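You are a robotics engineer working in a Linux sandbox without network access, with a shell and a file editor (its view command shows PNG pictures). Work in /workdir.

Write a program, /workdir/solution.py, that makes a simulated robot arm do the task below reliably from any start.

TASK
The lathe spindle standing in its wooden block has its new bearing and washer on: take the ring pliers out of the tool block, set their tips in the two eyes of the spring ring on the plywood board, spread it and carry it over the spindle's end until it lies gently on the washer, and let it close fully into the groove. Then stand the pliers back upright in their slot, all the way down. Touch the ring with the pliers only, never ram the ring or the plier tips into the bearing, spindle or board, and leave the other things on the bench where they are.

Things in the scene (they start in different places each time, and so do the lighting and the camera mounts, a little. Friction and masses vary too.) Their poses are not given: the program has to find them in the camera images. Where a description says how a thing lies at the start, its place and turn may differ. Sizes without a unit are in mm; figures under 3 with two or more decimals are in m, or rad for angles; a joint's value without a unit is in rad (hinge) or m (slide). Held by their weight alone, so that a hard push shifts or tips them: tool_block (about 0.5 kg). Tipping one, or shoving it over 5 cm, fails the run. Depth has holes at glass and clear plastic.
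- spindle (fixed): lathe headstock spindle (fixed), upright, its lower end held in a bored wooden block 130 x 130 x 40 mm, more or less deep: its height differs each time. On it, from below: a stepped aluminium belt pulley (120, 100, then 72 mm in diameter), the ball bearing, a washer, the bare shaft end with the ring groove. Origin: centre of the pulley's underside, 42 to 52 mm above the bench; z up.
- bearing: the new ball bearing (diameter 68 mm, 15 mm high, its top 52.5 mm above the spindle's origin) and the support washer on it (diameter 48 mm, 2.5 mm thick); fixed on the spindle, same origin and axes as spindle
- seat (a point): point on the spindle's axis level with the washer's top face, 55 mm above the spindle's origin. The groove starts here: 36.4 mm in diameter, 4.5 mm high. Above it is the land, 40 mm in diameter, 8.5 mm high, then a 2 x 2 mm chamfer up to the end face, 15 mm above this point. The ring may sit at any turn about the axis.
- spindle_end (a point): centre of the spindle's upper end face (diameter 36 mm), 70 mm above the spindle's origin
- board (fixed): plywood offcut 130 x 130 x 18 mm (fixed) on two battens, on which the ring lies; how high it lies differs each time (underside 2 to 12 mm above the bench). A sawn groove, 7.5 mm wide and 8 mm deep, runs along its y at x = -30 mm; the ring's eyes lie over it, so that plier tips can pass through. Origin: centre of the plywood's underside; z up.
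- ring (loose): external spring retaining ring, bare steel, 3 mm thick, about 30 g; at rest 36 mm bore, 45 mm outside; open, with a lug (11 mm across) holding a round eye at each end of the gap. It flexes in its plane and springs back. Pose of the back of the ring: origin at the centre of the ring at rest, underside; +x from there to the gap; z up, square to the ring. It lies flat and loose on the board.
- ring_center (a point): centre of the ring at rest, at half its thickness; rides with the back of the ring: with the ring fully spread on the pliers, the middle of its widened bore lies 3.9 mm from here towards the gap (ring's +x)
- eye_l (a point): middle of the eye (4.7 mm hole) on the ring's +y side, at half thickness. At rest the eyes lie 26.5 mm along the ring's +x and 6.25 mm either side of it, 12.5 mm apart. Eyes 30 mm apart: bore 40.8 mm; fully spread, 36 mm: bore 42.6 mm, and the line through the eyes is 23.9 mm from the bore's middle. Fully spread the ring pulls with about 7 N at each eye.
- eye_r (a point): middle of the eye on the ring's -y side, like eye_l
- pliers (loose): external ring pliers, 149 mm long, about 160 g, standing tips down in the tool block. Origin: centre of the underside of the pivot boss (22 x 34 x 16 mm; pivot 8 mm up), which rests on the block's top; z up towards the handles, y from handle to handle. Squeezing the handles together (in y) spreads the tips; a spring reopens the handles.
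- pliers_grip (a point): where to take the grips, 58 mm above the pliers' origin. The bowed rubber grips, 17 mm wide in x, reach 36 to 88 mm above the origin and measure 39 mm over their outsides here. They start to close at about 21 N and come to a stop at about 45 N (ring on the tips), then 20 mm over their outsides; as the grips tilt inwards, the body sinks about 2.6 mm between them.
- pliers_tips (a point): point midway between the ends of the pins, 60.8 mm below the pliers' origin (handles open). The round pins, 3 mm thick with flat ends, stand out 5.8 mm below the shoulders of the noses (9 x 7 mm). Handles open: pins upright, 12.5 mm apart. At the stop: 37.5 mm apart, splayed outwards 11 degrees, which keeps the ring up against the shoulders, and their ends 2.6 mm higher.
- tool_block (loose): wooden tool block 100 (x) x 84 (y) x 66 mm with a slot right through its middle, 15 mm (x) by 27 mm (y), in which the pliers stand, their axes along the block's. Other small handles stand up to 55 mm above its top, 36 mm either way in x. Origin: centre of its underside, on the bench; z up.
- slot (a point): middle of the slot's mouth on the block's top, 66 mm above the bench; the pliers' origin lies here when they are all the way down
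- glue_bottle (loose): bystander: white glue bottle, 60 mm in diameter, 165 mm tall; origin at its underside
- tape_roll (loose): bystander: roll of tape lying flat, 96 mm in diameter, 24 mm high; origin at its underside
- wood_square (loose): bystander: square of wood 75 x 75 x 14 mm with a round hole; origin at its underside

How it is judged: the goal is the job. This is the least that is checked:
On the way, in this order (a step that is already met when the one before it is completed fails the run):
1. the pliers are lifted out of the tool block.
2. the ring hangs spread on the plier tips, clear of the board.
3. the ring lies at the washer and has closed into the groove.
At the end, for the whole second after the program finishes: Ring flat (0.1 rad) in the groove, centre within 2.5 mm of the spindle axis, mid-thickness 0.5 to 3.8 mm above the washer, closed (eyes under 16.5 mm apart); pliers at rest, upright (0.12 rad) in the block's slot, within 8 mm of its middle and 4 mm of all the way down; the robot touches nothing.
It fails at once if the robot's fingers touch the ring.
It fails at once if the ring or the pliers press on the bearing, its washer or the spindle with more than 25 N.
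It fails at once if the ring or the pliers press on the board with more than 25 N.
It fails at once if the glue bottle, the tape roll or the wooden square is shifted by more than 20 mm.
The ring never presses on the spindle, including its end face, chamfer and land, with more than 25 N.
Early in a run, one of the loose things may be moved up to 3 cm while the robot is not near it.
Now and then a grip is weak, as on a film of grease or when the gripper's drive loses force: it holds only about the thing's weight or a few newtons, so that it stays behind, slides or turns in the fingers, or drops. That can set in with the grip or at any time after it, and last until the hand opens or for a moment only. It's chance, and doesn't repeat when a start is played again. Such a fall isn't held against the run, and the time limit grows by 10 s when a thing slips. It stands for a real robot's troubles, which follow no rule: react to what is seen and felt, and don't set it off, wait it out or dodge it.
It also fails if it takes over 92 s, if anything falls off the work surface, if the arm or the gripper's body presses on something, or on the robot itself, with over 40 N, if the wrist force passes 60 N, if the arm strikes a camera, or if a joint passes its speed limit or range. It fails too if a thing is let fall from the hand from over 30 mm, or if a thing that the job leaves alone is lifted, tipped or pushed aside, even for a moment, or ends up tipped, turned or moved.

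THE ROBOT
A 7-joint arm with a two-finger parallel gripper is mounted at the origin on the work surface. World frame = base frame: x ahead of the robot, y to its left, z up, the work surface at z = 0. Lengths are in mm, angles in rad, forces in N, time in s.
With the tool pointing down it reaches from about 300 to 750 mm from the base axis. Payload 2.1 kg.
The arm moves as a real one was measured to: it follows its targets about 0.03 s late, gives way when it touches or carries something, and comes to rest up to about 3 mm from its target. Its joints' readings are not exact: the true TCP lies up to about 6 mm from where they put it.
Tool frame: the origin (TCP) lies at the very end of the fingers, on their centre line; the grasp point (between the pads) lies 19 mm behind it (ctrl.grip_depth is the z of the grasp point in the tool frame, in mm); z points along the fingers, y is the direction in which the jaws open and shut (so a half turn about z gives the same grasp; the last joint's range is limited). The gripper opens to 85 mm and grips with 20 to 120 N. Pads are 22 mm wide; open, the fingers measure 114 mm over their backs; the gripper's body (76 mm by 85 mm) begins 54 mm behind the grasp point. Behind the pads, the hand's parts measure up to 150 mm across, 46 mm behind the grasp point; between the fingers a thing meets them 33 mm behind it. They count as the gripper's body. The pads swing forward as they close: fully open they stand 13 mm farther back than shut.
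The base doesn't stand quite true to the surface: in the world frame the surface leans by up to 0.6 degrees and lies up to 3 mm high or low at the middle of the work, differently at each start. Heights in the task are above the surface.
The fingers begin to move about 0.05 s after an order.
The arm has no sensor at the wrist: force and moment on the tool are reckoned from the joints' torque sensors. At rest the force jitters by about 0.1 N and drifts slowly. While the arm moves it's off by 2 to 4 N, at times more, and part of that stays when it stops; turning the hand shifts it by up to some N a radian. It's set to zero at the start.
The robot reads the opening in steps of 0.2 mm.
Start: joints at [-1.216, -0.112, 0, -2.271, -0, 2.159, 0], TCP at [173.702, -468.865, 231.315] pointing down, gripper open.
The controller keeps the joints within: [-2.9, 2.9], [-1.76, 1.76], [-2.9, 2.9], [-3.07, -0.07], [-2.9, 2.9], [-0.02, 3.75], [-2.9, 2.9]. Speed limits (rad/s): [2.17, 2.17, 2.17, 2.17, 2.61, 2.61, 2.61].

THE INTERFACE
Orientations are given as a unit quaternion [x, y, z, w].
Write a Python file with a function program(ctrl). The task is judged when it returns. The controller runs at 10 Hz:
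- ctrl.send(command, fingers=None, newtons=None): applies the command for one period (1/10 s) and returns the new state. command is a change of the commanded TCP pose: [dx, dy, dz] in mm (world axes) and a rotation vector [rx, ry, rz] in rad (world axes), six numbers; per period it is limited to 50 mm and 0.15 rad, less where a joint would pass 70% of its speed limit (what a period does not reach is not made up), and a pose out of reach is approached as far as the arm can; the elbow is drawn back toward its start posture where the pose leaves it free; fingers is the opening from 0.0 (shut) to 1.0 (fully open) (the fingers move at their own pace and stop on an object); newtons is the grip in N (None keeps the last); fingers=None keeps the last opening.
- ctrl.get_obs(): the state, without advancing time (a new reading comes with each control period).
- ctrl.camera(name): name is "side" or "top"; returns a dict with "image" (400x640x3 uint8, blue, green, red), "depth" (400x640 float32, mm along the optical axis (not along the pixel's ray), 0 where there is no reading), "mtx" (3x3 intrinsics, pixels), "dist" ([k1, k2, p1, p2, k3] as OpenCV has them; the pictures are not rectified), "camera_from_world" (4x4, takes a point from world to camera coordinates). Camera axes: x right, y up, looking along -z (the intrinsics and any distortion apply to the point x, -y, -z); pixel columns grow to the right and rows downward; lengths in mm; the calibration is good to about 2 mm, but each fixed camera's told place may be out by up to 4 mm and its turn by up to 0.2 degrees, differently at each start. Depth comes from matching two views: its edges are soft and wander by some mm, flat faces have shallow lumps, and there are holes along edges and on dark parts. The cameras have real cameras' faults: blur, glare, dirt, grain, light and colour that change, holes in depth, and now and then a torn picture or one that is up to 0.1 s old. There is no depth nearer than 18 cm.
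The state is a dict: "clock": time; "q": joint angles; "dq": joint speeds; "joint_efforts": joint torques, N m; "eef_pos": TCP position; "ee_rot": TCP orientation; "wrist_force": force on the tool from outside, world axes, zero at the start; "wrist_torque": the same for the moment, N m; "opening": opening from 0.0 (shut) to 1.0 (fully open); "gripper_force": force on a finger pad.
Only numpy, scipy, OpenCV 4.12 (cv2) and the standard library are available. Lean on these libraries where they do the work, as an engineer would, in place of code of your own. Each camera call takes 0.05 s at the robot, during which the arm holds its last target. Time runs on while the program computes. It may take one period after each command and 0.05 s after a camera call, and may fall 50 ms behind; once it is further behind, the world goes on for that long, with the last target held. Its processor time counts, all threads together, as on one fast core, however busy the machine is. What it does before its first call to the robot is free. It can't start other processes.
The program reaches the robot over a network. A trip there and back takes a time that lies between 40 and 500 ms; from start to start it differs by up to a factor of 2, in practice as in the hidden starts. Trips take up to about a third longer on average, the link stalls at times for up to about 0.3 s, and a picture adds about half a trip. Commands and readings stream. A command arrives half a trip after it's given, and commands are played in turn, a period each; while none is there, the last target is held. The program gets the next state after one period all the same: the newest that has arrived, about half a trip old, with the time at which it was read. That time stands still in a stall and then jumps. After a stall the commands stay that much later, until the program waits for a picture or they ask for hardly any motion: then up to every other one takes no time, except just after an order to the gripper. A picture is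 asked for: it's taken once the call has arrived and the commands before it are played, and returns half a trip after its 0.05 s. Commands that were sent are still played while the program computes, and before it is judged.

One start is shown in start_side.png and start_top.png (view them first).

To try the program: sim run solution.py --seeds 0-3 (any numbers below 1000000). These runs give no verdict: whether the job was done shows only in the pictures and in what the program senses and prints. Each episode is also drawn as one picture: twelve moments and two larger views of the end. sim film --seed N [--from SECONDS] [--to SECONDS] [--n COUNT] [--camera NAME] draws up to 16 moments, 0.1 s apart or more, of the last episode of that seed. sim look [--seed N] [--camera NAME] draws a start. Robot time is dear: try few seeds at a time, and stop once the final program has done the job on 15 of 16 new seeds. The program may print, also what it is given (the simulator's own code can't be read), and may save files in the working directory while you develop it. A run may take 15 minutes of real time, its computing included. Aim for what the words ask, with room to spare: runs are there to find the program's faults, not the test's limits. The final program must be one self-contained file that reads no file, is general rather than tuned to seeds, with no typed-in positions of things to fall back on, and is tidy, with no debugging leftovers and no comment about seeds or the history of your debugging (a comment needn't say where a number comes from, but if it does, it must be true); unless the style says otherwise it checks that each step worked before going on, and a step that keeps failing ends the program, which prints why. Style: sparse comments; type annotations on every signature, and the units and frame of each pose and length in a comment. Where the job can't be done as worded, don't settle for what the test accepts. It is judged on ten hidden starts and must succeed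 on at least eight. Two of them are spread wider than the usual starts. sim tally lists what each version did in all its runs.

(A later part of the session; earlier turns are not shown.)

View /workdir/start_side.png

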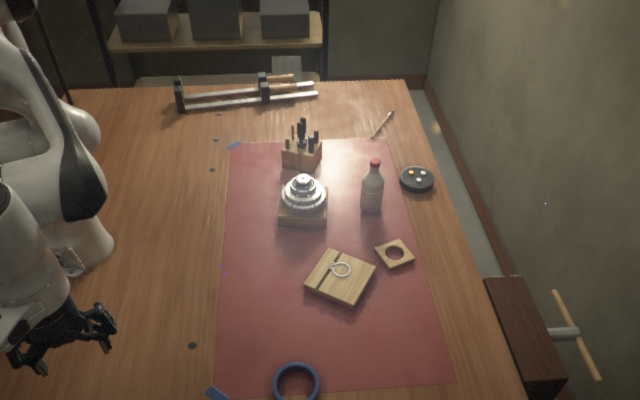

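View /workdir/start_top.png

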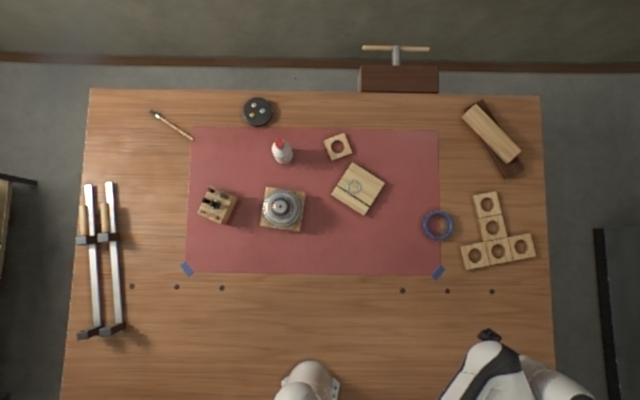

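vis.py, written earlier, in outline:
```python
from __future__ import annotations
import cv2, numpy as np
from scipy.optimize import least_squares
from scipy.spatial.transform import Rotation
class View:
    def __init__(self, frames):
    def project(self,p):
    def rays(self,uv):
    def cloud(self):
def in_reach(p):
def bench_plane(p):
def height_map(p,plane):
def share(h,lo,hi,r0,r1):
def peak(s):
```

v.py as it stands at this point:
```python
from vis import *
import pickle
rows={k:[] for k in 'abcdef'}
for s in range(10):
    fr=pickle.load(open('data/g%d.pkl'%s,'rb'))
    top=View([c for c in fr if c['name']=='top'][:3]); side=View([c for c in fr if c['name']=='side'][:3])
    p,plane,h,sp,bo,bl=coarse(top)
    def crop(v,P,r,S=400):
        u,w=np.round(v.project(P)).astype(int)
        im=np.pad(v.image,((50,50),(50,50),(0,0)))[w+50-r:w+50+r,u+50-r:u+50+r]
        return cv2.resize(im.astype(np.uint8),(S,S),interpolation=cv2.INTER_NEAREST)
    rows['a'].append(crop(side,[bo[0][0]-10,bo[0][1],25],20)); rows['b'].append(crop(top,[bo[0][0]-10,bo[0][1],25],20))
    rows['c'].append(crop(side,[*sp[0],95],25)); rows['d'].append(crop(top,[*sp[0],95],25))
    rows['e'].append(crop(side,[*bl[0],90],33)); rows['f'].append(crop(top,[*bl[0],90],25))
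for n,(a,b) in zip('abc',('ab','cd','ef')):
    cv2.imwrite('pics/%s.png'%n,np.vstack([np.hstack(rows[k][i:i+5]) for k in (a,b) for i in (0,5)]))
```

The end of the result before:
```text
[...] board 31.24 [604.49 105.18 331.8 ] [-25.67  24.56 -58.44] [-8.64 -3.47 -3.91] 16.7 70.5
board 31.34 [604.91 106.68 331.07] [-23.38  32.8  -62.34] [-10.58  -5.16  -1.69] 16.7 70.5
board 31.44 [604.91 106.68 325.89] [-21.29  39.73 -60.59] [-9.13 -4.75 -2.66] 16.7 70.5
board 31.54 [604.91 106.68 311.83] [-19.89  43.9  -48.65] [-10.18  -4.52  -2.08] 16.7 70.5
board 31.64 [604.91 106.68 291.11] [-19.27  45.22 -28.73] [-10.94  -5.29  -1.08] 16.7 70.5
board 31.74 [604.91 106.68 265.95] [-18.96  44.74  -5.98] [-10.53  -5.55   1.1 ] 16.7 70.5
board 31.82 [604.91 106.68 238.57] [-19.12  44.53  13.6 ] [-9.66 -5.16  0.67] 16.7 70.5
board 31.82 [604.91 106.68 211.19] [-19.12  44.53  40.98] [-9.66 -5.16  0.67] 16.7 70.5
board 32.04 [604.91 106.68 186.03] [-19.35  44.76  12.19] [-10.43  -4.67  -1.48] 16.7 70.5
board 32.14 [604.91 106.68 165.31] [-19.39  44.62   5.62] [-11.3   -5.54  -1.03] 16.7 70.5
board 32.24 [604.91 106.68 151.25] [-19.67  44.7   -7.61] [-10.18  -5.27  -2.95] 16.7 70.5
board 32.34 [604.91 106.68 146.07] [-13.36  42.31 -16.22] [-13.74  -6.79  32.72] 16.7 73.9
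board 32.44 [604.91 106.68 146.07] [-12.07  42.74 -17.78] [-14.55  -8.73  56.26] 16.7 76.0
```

```bash
cd /workdir; rm data/e1.pkl; cat > v.py <<'E'
from vis import *
import pickle
L,P=pickle.load(open('data/e1b.pkl','rb'))
A=[];B=[]
for p in P[2:]:
    v=View(p['frames']); o=p['obs']
    if p['tag'][:2] in('sh','sq'):
        u,w=np.round(v.project(o['eef_pos']-[0,0,35])).astype(int)
        B.append(cv2.resize(v.image[w-60:w+50,u-40:u+40].astype(np.uint8),None,fx=8,fy=8,interpolation=cv2.INTER_CUBIC))
        B[-1]=(255*(B[-1]/255)**.6).astype(np.uint8)
    else:
        u,w=np.round(v.project(o['eef_pos'])).astype(int)
        A.append(cv2.resize(v.image[w-50:w+60,u-25:u+25].astype(np.uint8),None,fx=8,fy=8,interpolation=cv2.INTER_CUBIC))
        c=(v.project(o['eef_pos'])-[u-25,w-50]+.5)*8; cv2.circle(A[-1],tuple(c.astype(int).tolist()),3,(0,255,0),-1)
cv2.imwrite('pics/a.png',np.hstack(A)); cv2.imwrite('pics/b.png',np.vstack([np.hstack(B[:3]),np.hstack(B[3:6])]))
E
python3 v.py
```

View /workdir/pics/a.png

View /workdir/pics/b.png

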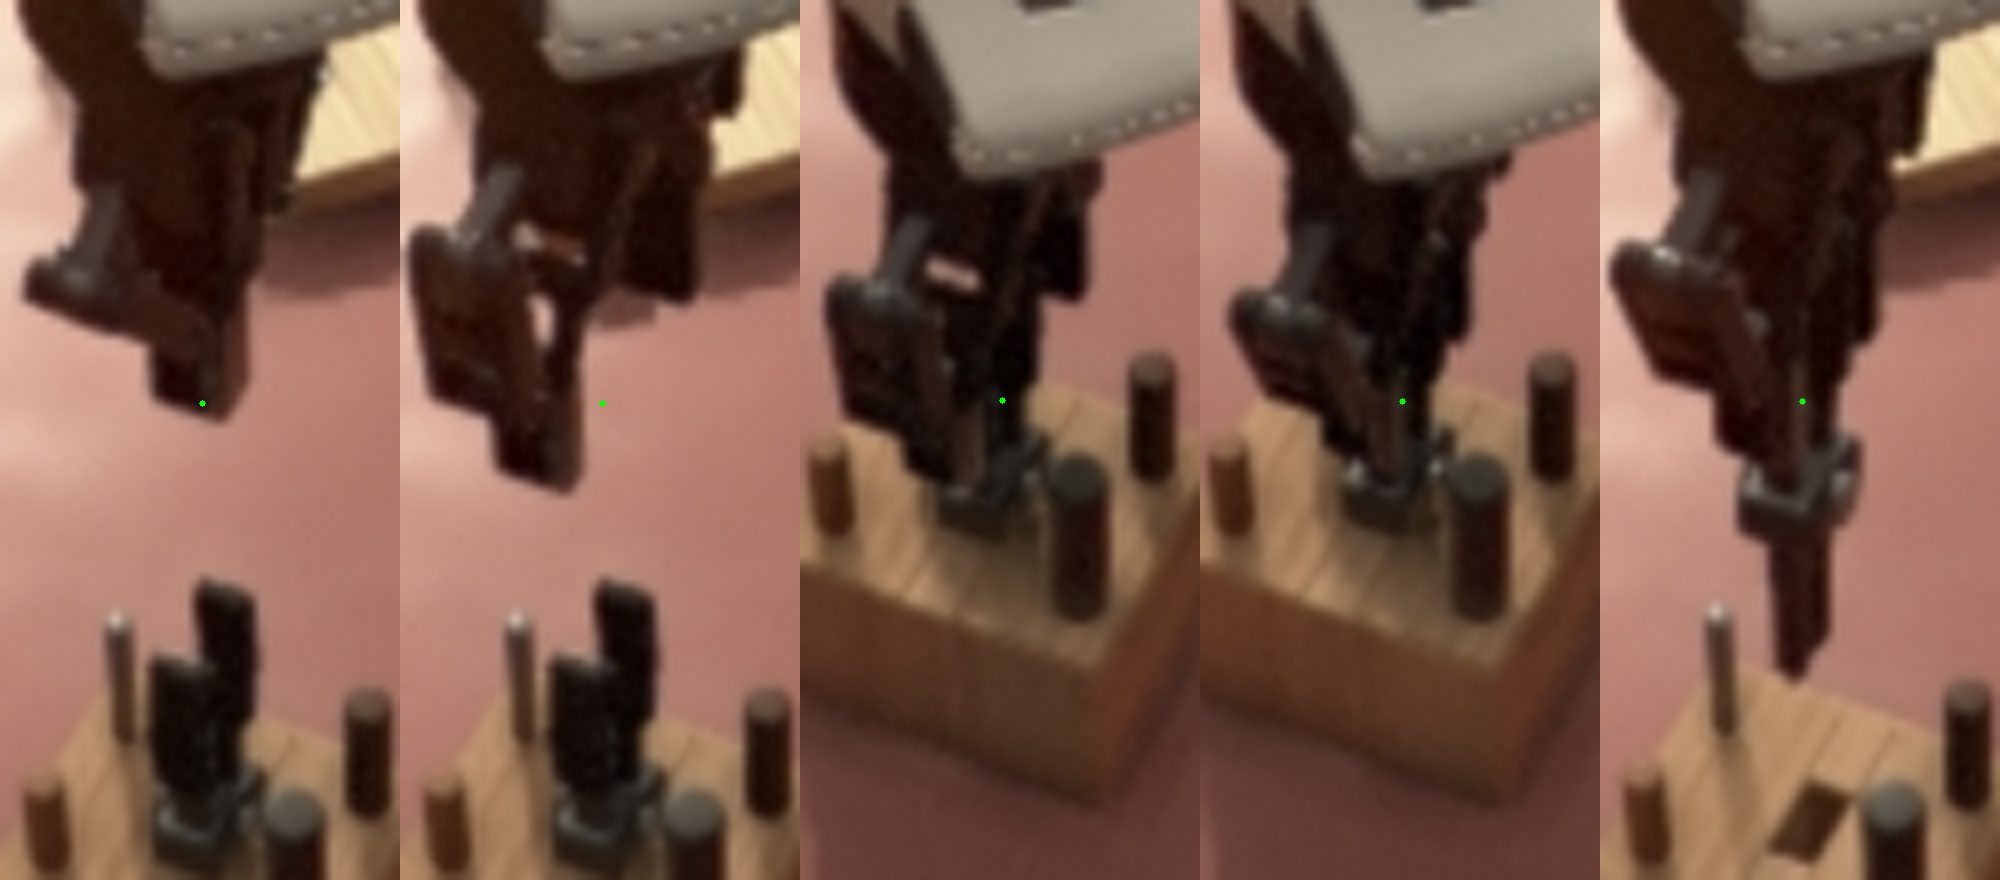

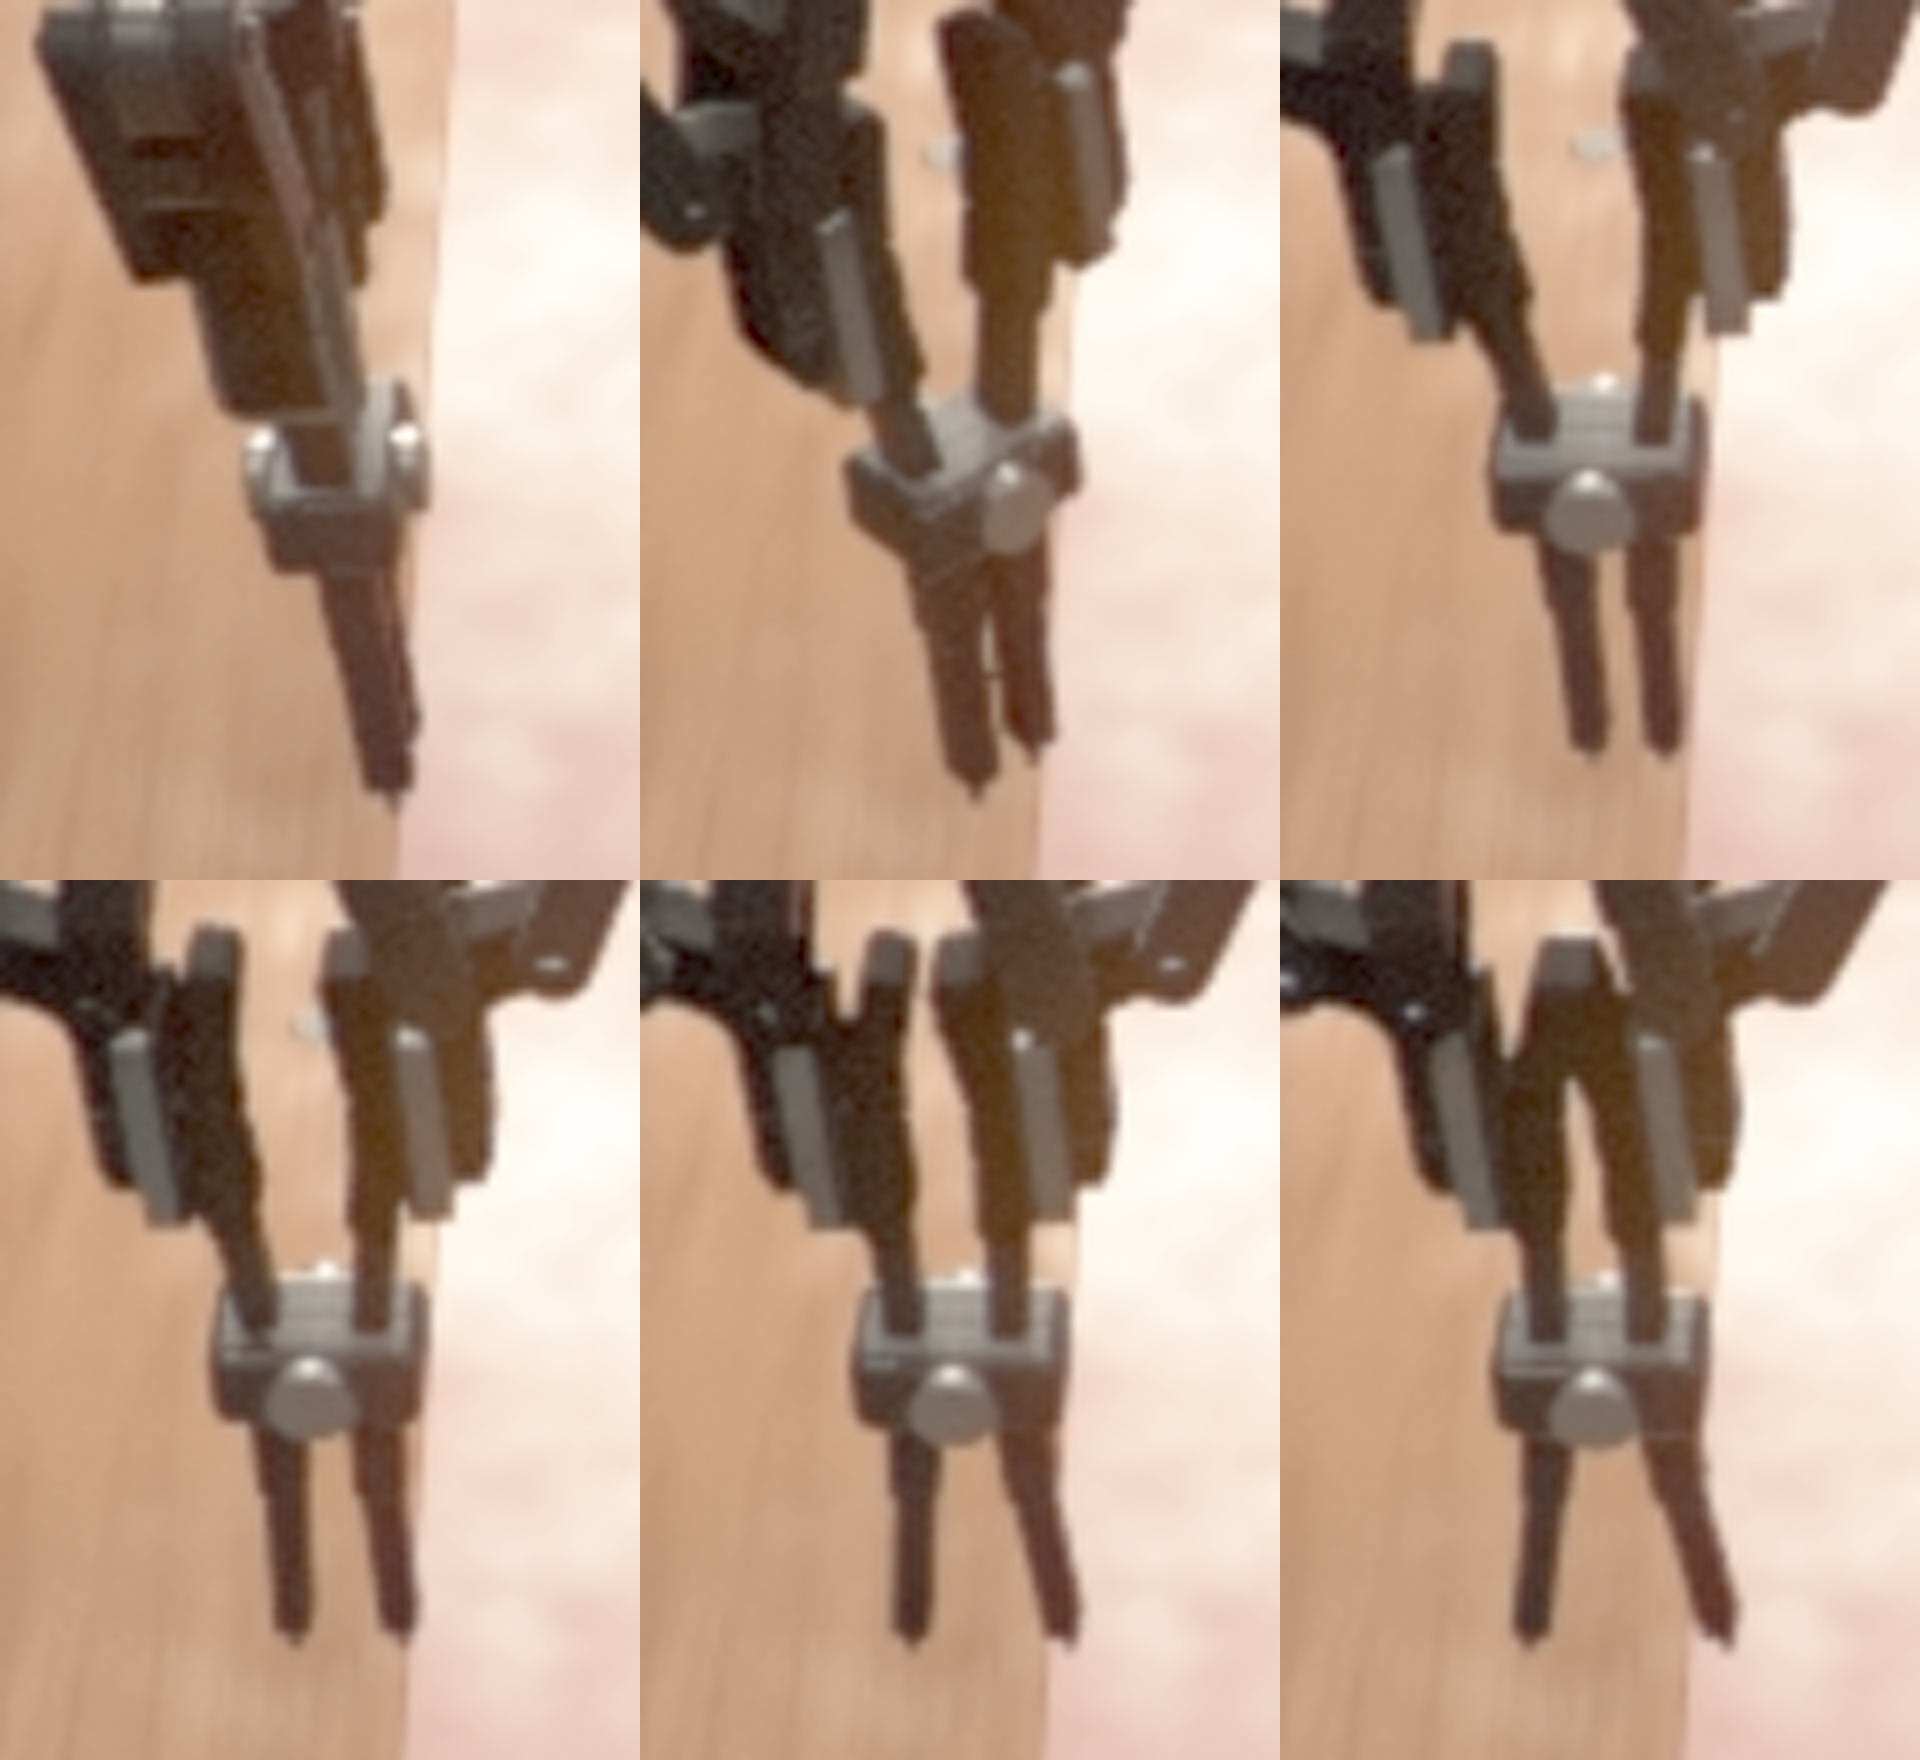

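```bash
cd /workdir; cat > fit.py <<'E'
from vis import *
from scipy.special import ndtr
exec(open('mot.py').read())
SUB=8
def pose(x,y,z,yaw):
    t=np.eye(4); c,s=np.cos(yaw),np.sin(yaw); t[:2,:2]=[[c,-s],[s,c]]; t[:3,3]=x,y,z; return t
def apply(t,p): return np.asarray(p,float)@t[:3,:3].T+t[:3,3]
def on_plane(v,uv,z):
    r=v.rays(uv); return v.eye+r*((z-v.eye[2])/r[:,2])[:,None]
def ortho(v,t,xs,ys):
    g=np.stack([*np.meshgrid(xs,ys,indexing='ij'),np.zeros((len(xs),len(ys)))],-1)
    return cv2.remap(v.image,v.project(apply(t,g)).astype(np.float32),None,cv2.INTER_CUBIC,borderMode=cv2.BORDER_REPLICATE)
class Patch:
    def __init__(s,v,pts,pad):
        uv=v.project(pts); s.v=v
        s.lo=np.clip(np.floor(uv.min(0)-pad),0,[630,390]).astype(int); s.hi=np.clip(np.ceil(uv.max(0)+pad),s.lo+8,[640,400]).astype(int)
        s.image=s.cut(v.image); s.shape=s.image.shape[:2]
        s.uv=np.stack(np.meshgrid(np.arange(s.lo[0],s.hi[0]),np.arange(s.lo[1],s.hi[1])),-1).reshape(-1,2)
    def cut(s,im): return im[s.lo[1]:s.hi[1],s.lo[0]:s.hi[0]]
    def cover(s,solids,blur=.65):
        c=np.zeros((s.shape[0]*SUB,s.shape[1]*SUB),np.uint8)
        for p in solids:
            q=np.round(((s.v.project(p)-s.lo+.5)*SUB-.5)*16).astype(np.int32)
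            for k in q.reshape(-1,*q.shape[-2:]): cv2.fillConvexPoly(c,cv2.convexHull(k),255,cv2.LINE_8,4)
        return cv2.GaussianBlur(cv2.resize(c,s.shape[::-1],interpolation=cv2.INTER_AREA).astype(np.float32)/255,(0,0),blur)
def band(c,r0,r1,a0,a1,n):
    a=np.linspace(a0,a1,n+1); u=np.c_[np.cos(a),np.sin(a)]
    return np.stack([u[:-1]*r0,u[:-1]*r1,u[1:]*r1,u[1:]*r0],1)+c
def lift(q,*zs): return np.concatenate([np.concatenate([q,np.full(q.shape[:-1]+(1,),z)],-1) for z in zs],-2)
def groove(v,D,z):
    xs=np.arange(-44,-15.9,.5); ys=np.arange(-56,57,2.)
    def line(t):
        g=ortho(v,t,xs,ys).sum(2); return np.median(g,0)-g
    k=max(range(4),key=lambda k:np.median(line(pose(*D[:2],z,D[2]+k*np.pi/2)),1).max())
    yaw=(D[2]+k*np.pi/2+np.pi)%(2*np.pi)-np.pi; t=pose(*D[:2],z,yaw)
    g=cv2.GaussianBlur(line(t),(0,0),sigmaX=.5,sigmaY=3); x=xs[g.argmax(0)]
    r=least_squares(lambda c:c[0]+c[1]*ys-x,[np.median(x),0],loss='cauchy',f_scale=.6,x_scale=[1,.02]).x
    return t@pose(r[0]+30,0,0,-r[1])
def ring_coarse(v,t):
    xs=np.arange(-60,60.1,1.); o=ortho(v,t,xs,xs); r=o-np.median(o,1,keepdims=True)
    r-=cv2.GaussianBlur(r,(0,0),10)
    f=r.reshape(-1,3); e=np.sqrt(np.einsum('ij,jk,ik->i',f,np.linalg.inv(np.cov(f.T)+np.eye(3)),f)).reshape(r.shape[:2]).clip(0,4).astype(np.float32)
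    rr=np.hypot(*np.mgrid[-30:31,-30:31]); k=np.exp(-((rr-20.3)/2.5)**2); m=(rr>10)&(rr<30); k=(k-k[m].mean())*m
    s=cv2.filter2D(e,-1,(k/k[k>0].sum()).astype(np.float32),borderType=cv2.BORDER_CONSTANT)[12:-12,12:-12]
    i,j=np.unravel_index(s.argmax(),s.shape); return xs[i+12],xs[j+12],s.max(),o,r
if __name__=='__main__':
    import pickle,time
    out=[];res=[]
    for s in range(10):
        fr=pickle.load(open('data/g%d.pkl'%s,'rb'))
        top=View([c for c in fr if c['name']=='top'][:3]); side=View([c for c in fr if c['name']=='side'][:4])
        p,plane,h,sp,bo,bl=coarse(top); ps=side.cloud(); pl2=bench_plane(ps)
        D=fit_box(p,plane,bo[0],np.array([65,65]),25); D2=fit_box(ps,pl2,bo[0],np.array([65,65]),25)
        z=pl2@[*D2[:2],1]+D2[3]
        t=groove(side,D2,z); x,y,sc,o,r=ring_coarse(side,t@pose(0,0,1.5,0))
        print(s,D.round(3),D2.round(3),round(np.arctan2(t[1,0],t[0,0]),3),x,y,sc)
        res.append((side,top,t,x,y,plane,pl2,D,sp[0],bl[0]))
        xs=np.arange(-40,30,.2);ys=np.arange(-35,35,.2)
        out.append(ortho(side,t@pose(x,y,1.5,0),xs,ys).clip(0,255).astype(np.uint8))
    pickle.dump(res,open('data/res.pkl','wb')) if 0 else None
    m=np.mean([o[...,0].astype(float)-o[...,2] for o in out],0); out+=[np.mean(out,0).astype(np.uint8),cv2.cvtColor(cv2.normalize(m,None,0,255,cv2.NORM_MINMAX).astype(np.uint8),cv2.COLOR_GRAY2BGR)]
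    cv2.imwrite('pics/a.png',np.vstack([np.hstack(out[i:i+4]) for i in range(0,12,4)]))
E
python3 fit.py
```

View /workdir/pics/a.png

```text
0 [5.60258e+02 1.28778e+02 3.29000e-01 2.55090e+01] [5.54105e+02 1.31761e+02 3.46000e-01 2.58850e+01] 0.308 -4.0 -13.0 1.5856179
1 [ 5.95548e+02  2.76525e+02 -1.27000e-01  2.76830e+01] [ 5.98457e+02  2.69733e+02 -1.34000e-01  2.61520e+01] -0.132 -5.0 -16.0 2.107145
2 [612.968   7.028  -0.645  21.056] [615.019  10.992  -0.637  20.93 ] -0.62 -3.0 -5.0 1.6853877
3 [478.68  290.982  -0.482  24.165] [ 4.79792e+02  2.93824e+02 -4.67000e-01  2.46140e+01] -0.473 -4.0 8.0 1.5700804
4 [ 5.28477e+02 -8.60470e+01 -4.49000e-01  2.77970e+01] [ 5.23645e+02 -8.64410e+01 -4.67000e-01  2.83560e+01] -0.458 -2.0 -20.0 1.7748176
5 [ 515.732 -331.859   -0.647   23.732] [ 514.969 -330.534   -0.627   23.861] -0.635 -2.0 8.0 1.7383707
6 [ 6.19301e+02 -2.70414e+02 -2.35000e-01  2.55410e+01] [ 6.23309e+02 -2.63071e+02 -2.41000e-01  2.63320e+01] -0.238 -2.0 -5.0 2.1707187
7 [4.62509e+02 7.02150e+01 4.57000e-01 1.96820e+01] [4.60617e+02 7.25630e+01 4.57000e-01 1.94810e+01] 0.449 -4.0 6.0 0.9712562
8 [ 4.79813e+02  2.35676e+02 -1.93000e-01  2.41220e+01] [ 4.79198e+02  2.35383e+02 -1.85000e-01  2.47130e+01] -0.176 -2.0 2.0 1.3996017
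9 [ 6.49857e+02 -3.20980e+01  5.76000e-01  2.73310e+01] [ 6.40081e+02 -2.58430e+01  5.87000e-01  2.89100e+01] 0.583 -5.0 10.0 1.633404
```

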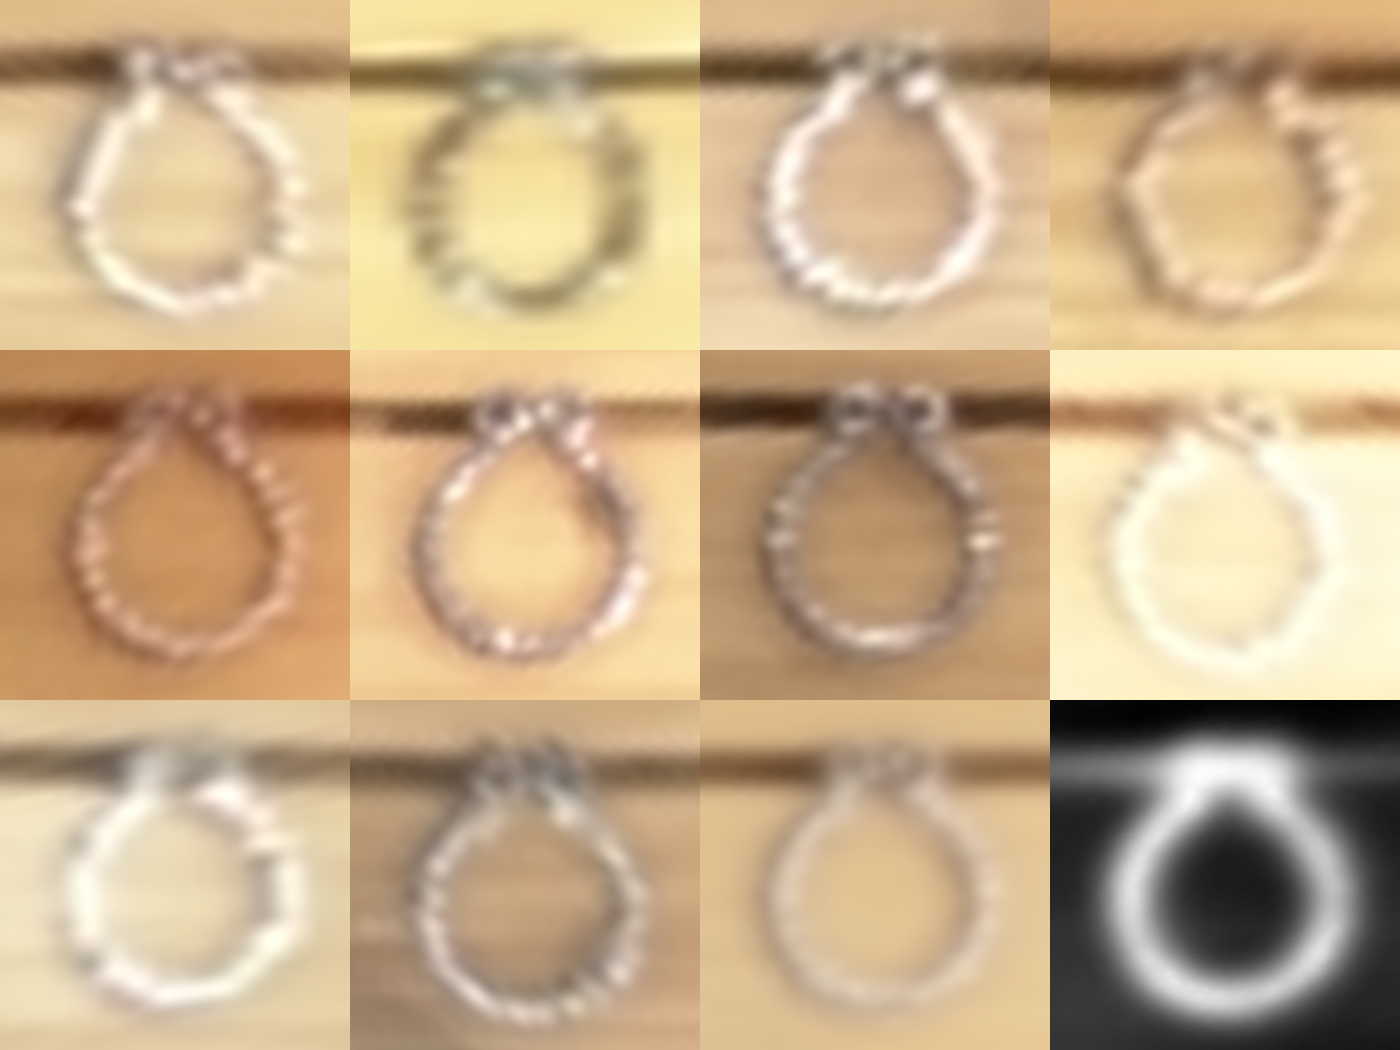

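```bash
cd /workdir; cat > fit2.py <<'E'
from fit import *
import pickle,time
from scipy.optimize import minimize
def ring_shape(a0=.6,nw=2.25,ex=23.,ey=8.5):
    body=band(np.zeros(2),18,22.5,a0,2*np.pi-a0,24)
    p=20.25*np.array([np.cos(a0),np.sin(a0)]); e=np.array([ex,ey]); d=(e-p)/np.linalg.norm(e-p); n=np.array([-d[1],d[0]])*nw
    half=np.concatenate([band(np.array([26.5,6.25]),2.35,5.5,0,2*np.pi,10),np.array([[p-n,p+n,e+n,e-n]])])
    return body,np.concatenate([half,half*[1,-1]])
def solve(cost,x0,steps,its=8):
    x=np.array(x0,float); steps=np.array(steps,float); r=cost(x,True)
    for i in range(its):
        J=np.stack([(cost(x+d,False)-cost(x-d,False))/2 for d in np.diag(steps)],1)
        dx=-np.linalg.lstsq(J,r,rcond=None)[0]; dx/=max(1,np.abs(dx).max()/4); x+=dx*steps; r=cost(x,True)
        if np.abs(dx).max()<.08: break
    return x,r,J
def fit_ring(v,board,x0,shape=None,dbg=None,blur=.7):
    body,lugs=shape or ring_shape()
    def T(x): 
        return board@pose(x[0],x[1],0,np.pi+x[2])@pose(-26.5,0,0,0)
    P=Patch(v,apply(T(x0),[[x,y,0] for x in(-26,36) for y in(-34,34)]),1)
    l=apply(np.linalg.inv(board),on_plane(v,P.uv,board[2,3]))
    c=apply(np.linalg.inv(board)@T(x0),[4,0,0])
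    use=(np.abs(l[:,:2]).max(1)<61)&(np.abs(l[:,0]-c[0])<34)&(np.abs(l[:,1]-c[1])<40)
    l=l[use]; I=P.image.reshape(-1,3)[use]
    kn=np.arange(l[:,0].min(),l[:,0].max()+2,2.); B=np.exp(-.5*((l[:,:1]-kn)/1.5)**2); B/=B.sum(1,keepdims=True)
    s=(l[:,:2]-c[:2])/30; B=np.c_[B,s[:,1],s[:,1]**2,s[:,0]*s[:,1]]
    st=dict(w=np.ones(len(I)),W=np.eye(3))
    def cost(x,fresh):
        t=T(x)
        top=[P.cover([apply(t,lift(q,3))],blur).ravel()[use] for q in(body,lugs)]
        al=P.cover([apply(t,lift(q,0,3)) for q in(body,lugs)],blur).ravel()[use]
        A=np.c_[B*(1-al)[:,None],top[0],top[1],al-top[0]-top[1],top[0][:,None]*s]
        for k in range(2 if fresh else 1):
            Aw=A*st['w'][:,None]; co=np.linalg.solve(Aw.T@Aw+1e-4*np.eye(A.shape[1]),Aw.T@(I*st['w'][:,None])); r=I-A@co
            if fresh:
                near=al>.15; W=np.linalg.cholesky(np.linalg.inv(r[near].T@r[near]/near.sum()+np.eye(3))); st['W']=W
                st['w']=1/np.sqrt(1+((r@W)**2).sum(1)/8)
        if dbg is not None and fresh:
            im=P.image.copy().reshape(-1,3); im[use]=A@co; dbg[:]=[P.image,im.reshape(P.image.shape)]
        return ((r@st['W'])*st['w'][:,None]).ravel()
    x,r,J=solve(cost,x0,[.4,.4,.02])
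    return x,np.sqrt(np.diag(np.linalg.inv(J.T@J)))*[.4,.4,.02],-np.log(np.linalg.det(st['W']))
def load(s):
    fr=pickle.load(open('data/g%d.pkl'%s,'rb'))
    top=View([c for c in fr if c['name']=='top'][:4]); side=View([c for c in fr if c['name']=='side'][:4])
    p,plane,h,sp,bo,bl=coarse(top); ps=side.cloud(); pl2=bench_plane(ps)
    D=fit_box(p,plane,bo[0],np.array([65,65]),25); D2=fit_box(ps,pl2,bo[0],np.array([65,65]),25)
    t=groove(side,D2,pl2@[*D2[:2],1]+D2[3]); tt=groove(top,D,plane@[*D[:2],1]+D[3])
    return top,side,t,tt
if __name__=='__main__':
    np.set_printoptions(precision=3,suppress=True,linewidth=200)
    out=[];S=[]
    for s in range(10):
        top,side,t,tt=load(s)
        x,y,sc,o,r=ring_coarse(side,t@pose(0,0,1.5,0)); d=[]; t0=time.process_time()
        X,sd,q=fit_ring(side,t,[x-26.5,y,0],dbg=d); t0=time.process_time()-t0
        X2,sd2,_=fit_ring(top,tt,[x-26.5,y,0])
        one=np.array([fit_ring(View([f]),t,[x-26,y+.5,0.03])[0] for f in side.frames])
        print(s,X,sd,'single',one.std(0),'top',X2,sd2,round(t0,2))
        S.append((side,t,X))
        out.append(np.vstack([cv2.resize(k.clip(0,255).astype(np.uint8),(400,400),interpolation=cv2.INTER_NEAREST) for k in d]))
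    cv2.imwrite('pics/a.png',np.vstack([np.hstack(out[i:i+5]) for i in (0,5)]))
    for sh in [(.6,2.25,23,8.5),(.5,2.25,23,8.5),(.7,2.25,23,8.5),(.8,2.25,23,8.5),(.6,3,23,8.5),(.6,2.25,23,7),(.6,2.25,24,9.5),(.4,2.25,23,7),(.6,3,23,7)]:
        R=[fit_ring(v,t,X,ring_shape(*sh)) for v,t,X in S]
        print(sh,np.mean([r[2] for r in R]),np.mean([r[0] for r in R],0))
    for b in (.5,.6,.7,.8):
        R=[fit_ring(v,t,X,blur=b) for v,t,X in S]; print(b,np.mean([r[2] for r in R]))
E
export OMP_NUM_THREADS=1 OPENBLAS_NUM_THREADS=1; python3 fit2.py
```

View /workdir/pics/a.png

```text
0 [-30.362 -12.664   0.03 ] [0.116 0.275 0.011] single [0.027 0.068 0.003] top [-29.723 -11.34   -0.004] [0.203 0.253 0.013] 0.04
1 [-30.586 -16.598   0.042] [0.113 0.269 0.012] single [0.077 0.065 0.004] top [-30.139 -18.362   0.103] [0.191 0.326 0.012] 0.03
2 [-29.582  -4.75    0.012] [0.132 0.283 0.012] single [0.029 0.136 0.005] top [-29.211  -5.314  -0.064] [0.22  0.313 0.015] 0.03
3 [-30.115   8.433   0.048] [0.162 0.472 0.019] single [0.036 0.534 0.022] top [-28.914   7.822   0.044] [0.215 0.309 0.015] 0.03
4 [-28.879 -18.958   0.03 ] [0.098 0.218 0.009] single [0.082 0.318 0.009] top [-28.224 -18.748   0.045] [0.181 0.138 0.006] 0.04
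5 [-28.7     8.719  -0.01 ] [0.078 0.163 0.007] single [0.024 0.077 0.004] top [-28.776  15.56   -0.302] [0.257 0.449 0.018] 0.04
6 [-29.14   -2.686  -0.049] [0.079 0.189 0.007] single [0.029 0.078 0.003] top [-28.924  -4.476   0.072] [0.167 0.213 0.01 ] 0.04
7 [-29.583   5.647  -0.01 ] [0.15  0.264 0.011] single [0.028 0.243 0.009] top [-29.641   5.61   -0.02 ] [0.16  0.222 0.01 ] 0.04
8 [-29.275   1.623   0.044] [0.133 0.384 0.015] single [0.051 0.283 0.011] top [-29.344   3.354   0.036] [0.21  0.234 0.011] 0.02
9 [-30.146   9.808   0.015] [0.115 0.237 0.009] single [0.013 0.055 0.003] top [-30.99   11.836  -0.042] [0.26  0.228 0.014] 0.02
(0.6, 2.25, 23, 8.5) 4.892338084231438 [-29.635  -2.091   0.013]
(0.5, 2.25, 23, 8.5) 4.844245785905321 [-29.707  -2.146   0.015]
(0.7, 2.25, 23, 8.5) 4.923144709992379 [-29.592  -2.026   0.012]
(0.8, 2.25, 23, 8.5) 4.96452695334761 [-29.564  -2.196   0.017]
(0.6, 3, 23, 8.5) 4.869697889540339 [-29.676  -2.046   0.013]
(0.6, 2.25, 23, 7) 4.871642505082791 [-29.686  -2.09    0.013]
(0.6, 2.25, 24, 9.5) 4.918873311164898 [-29.6    -2.067   0.014]
(0.4, 2.25, 23, 7) 4.802511691983659 [-29.81   -2.095   0.014]
(0.6, 3, 23, 7) 4.837786780383319 [-29.716  -2.118   0.015]
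0.5 5.124494703951369
0.6 4.99486533800131
0.7 4.892338084231438
0.8 4.822271105843923
```

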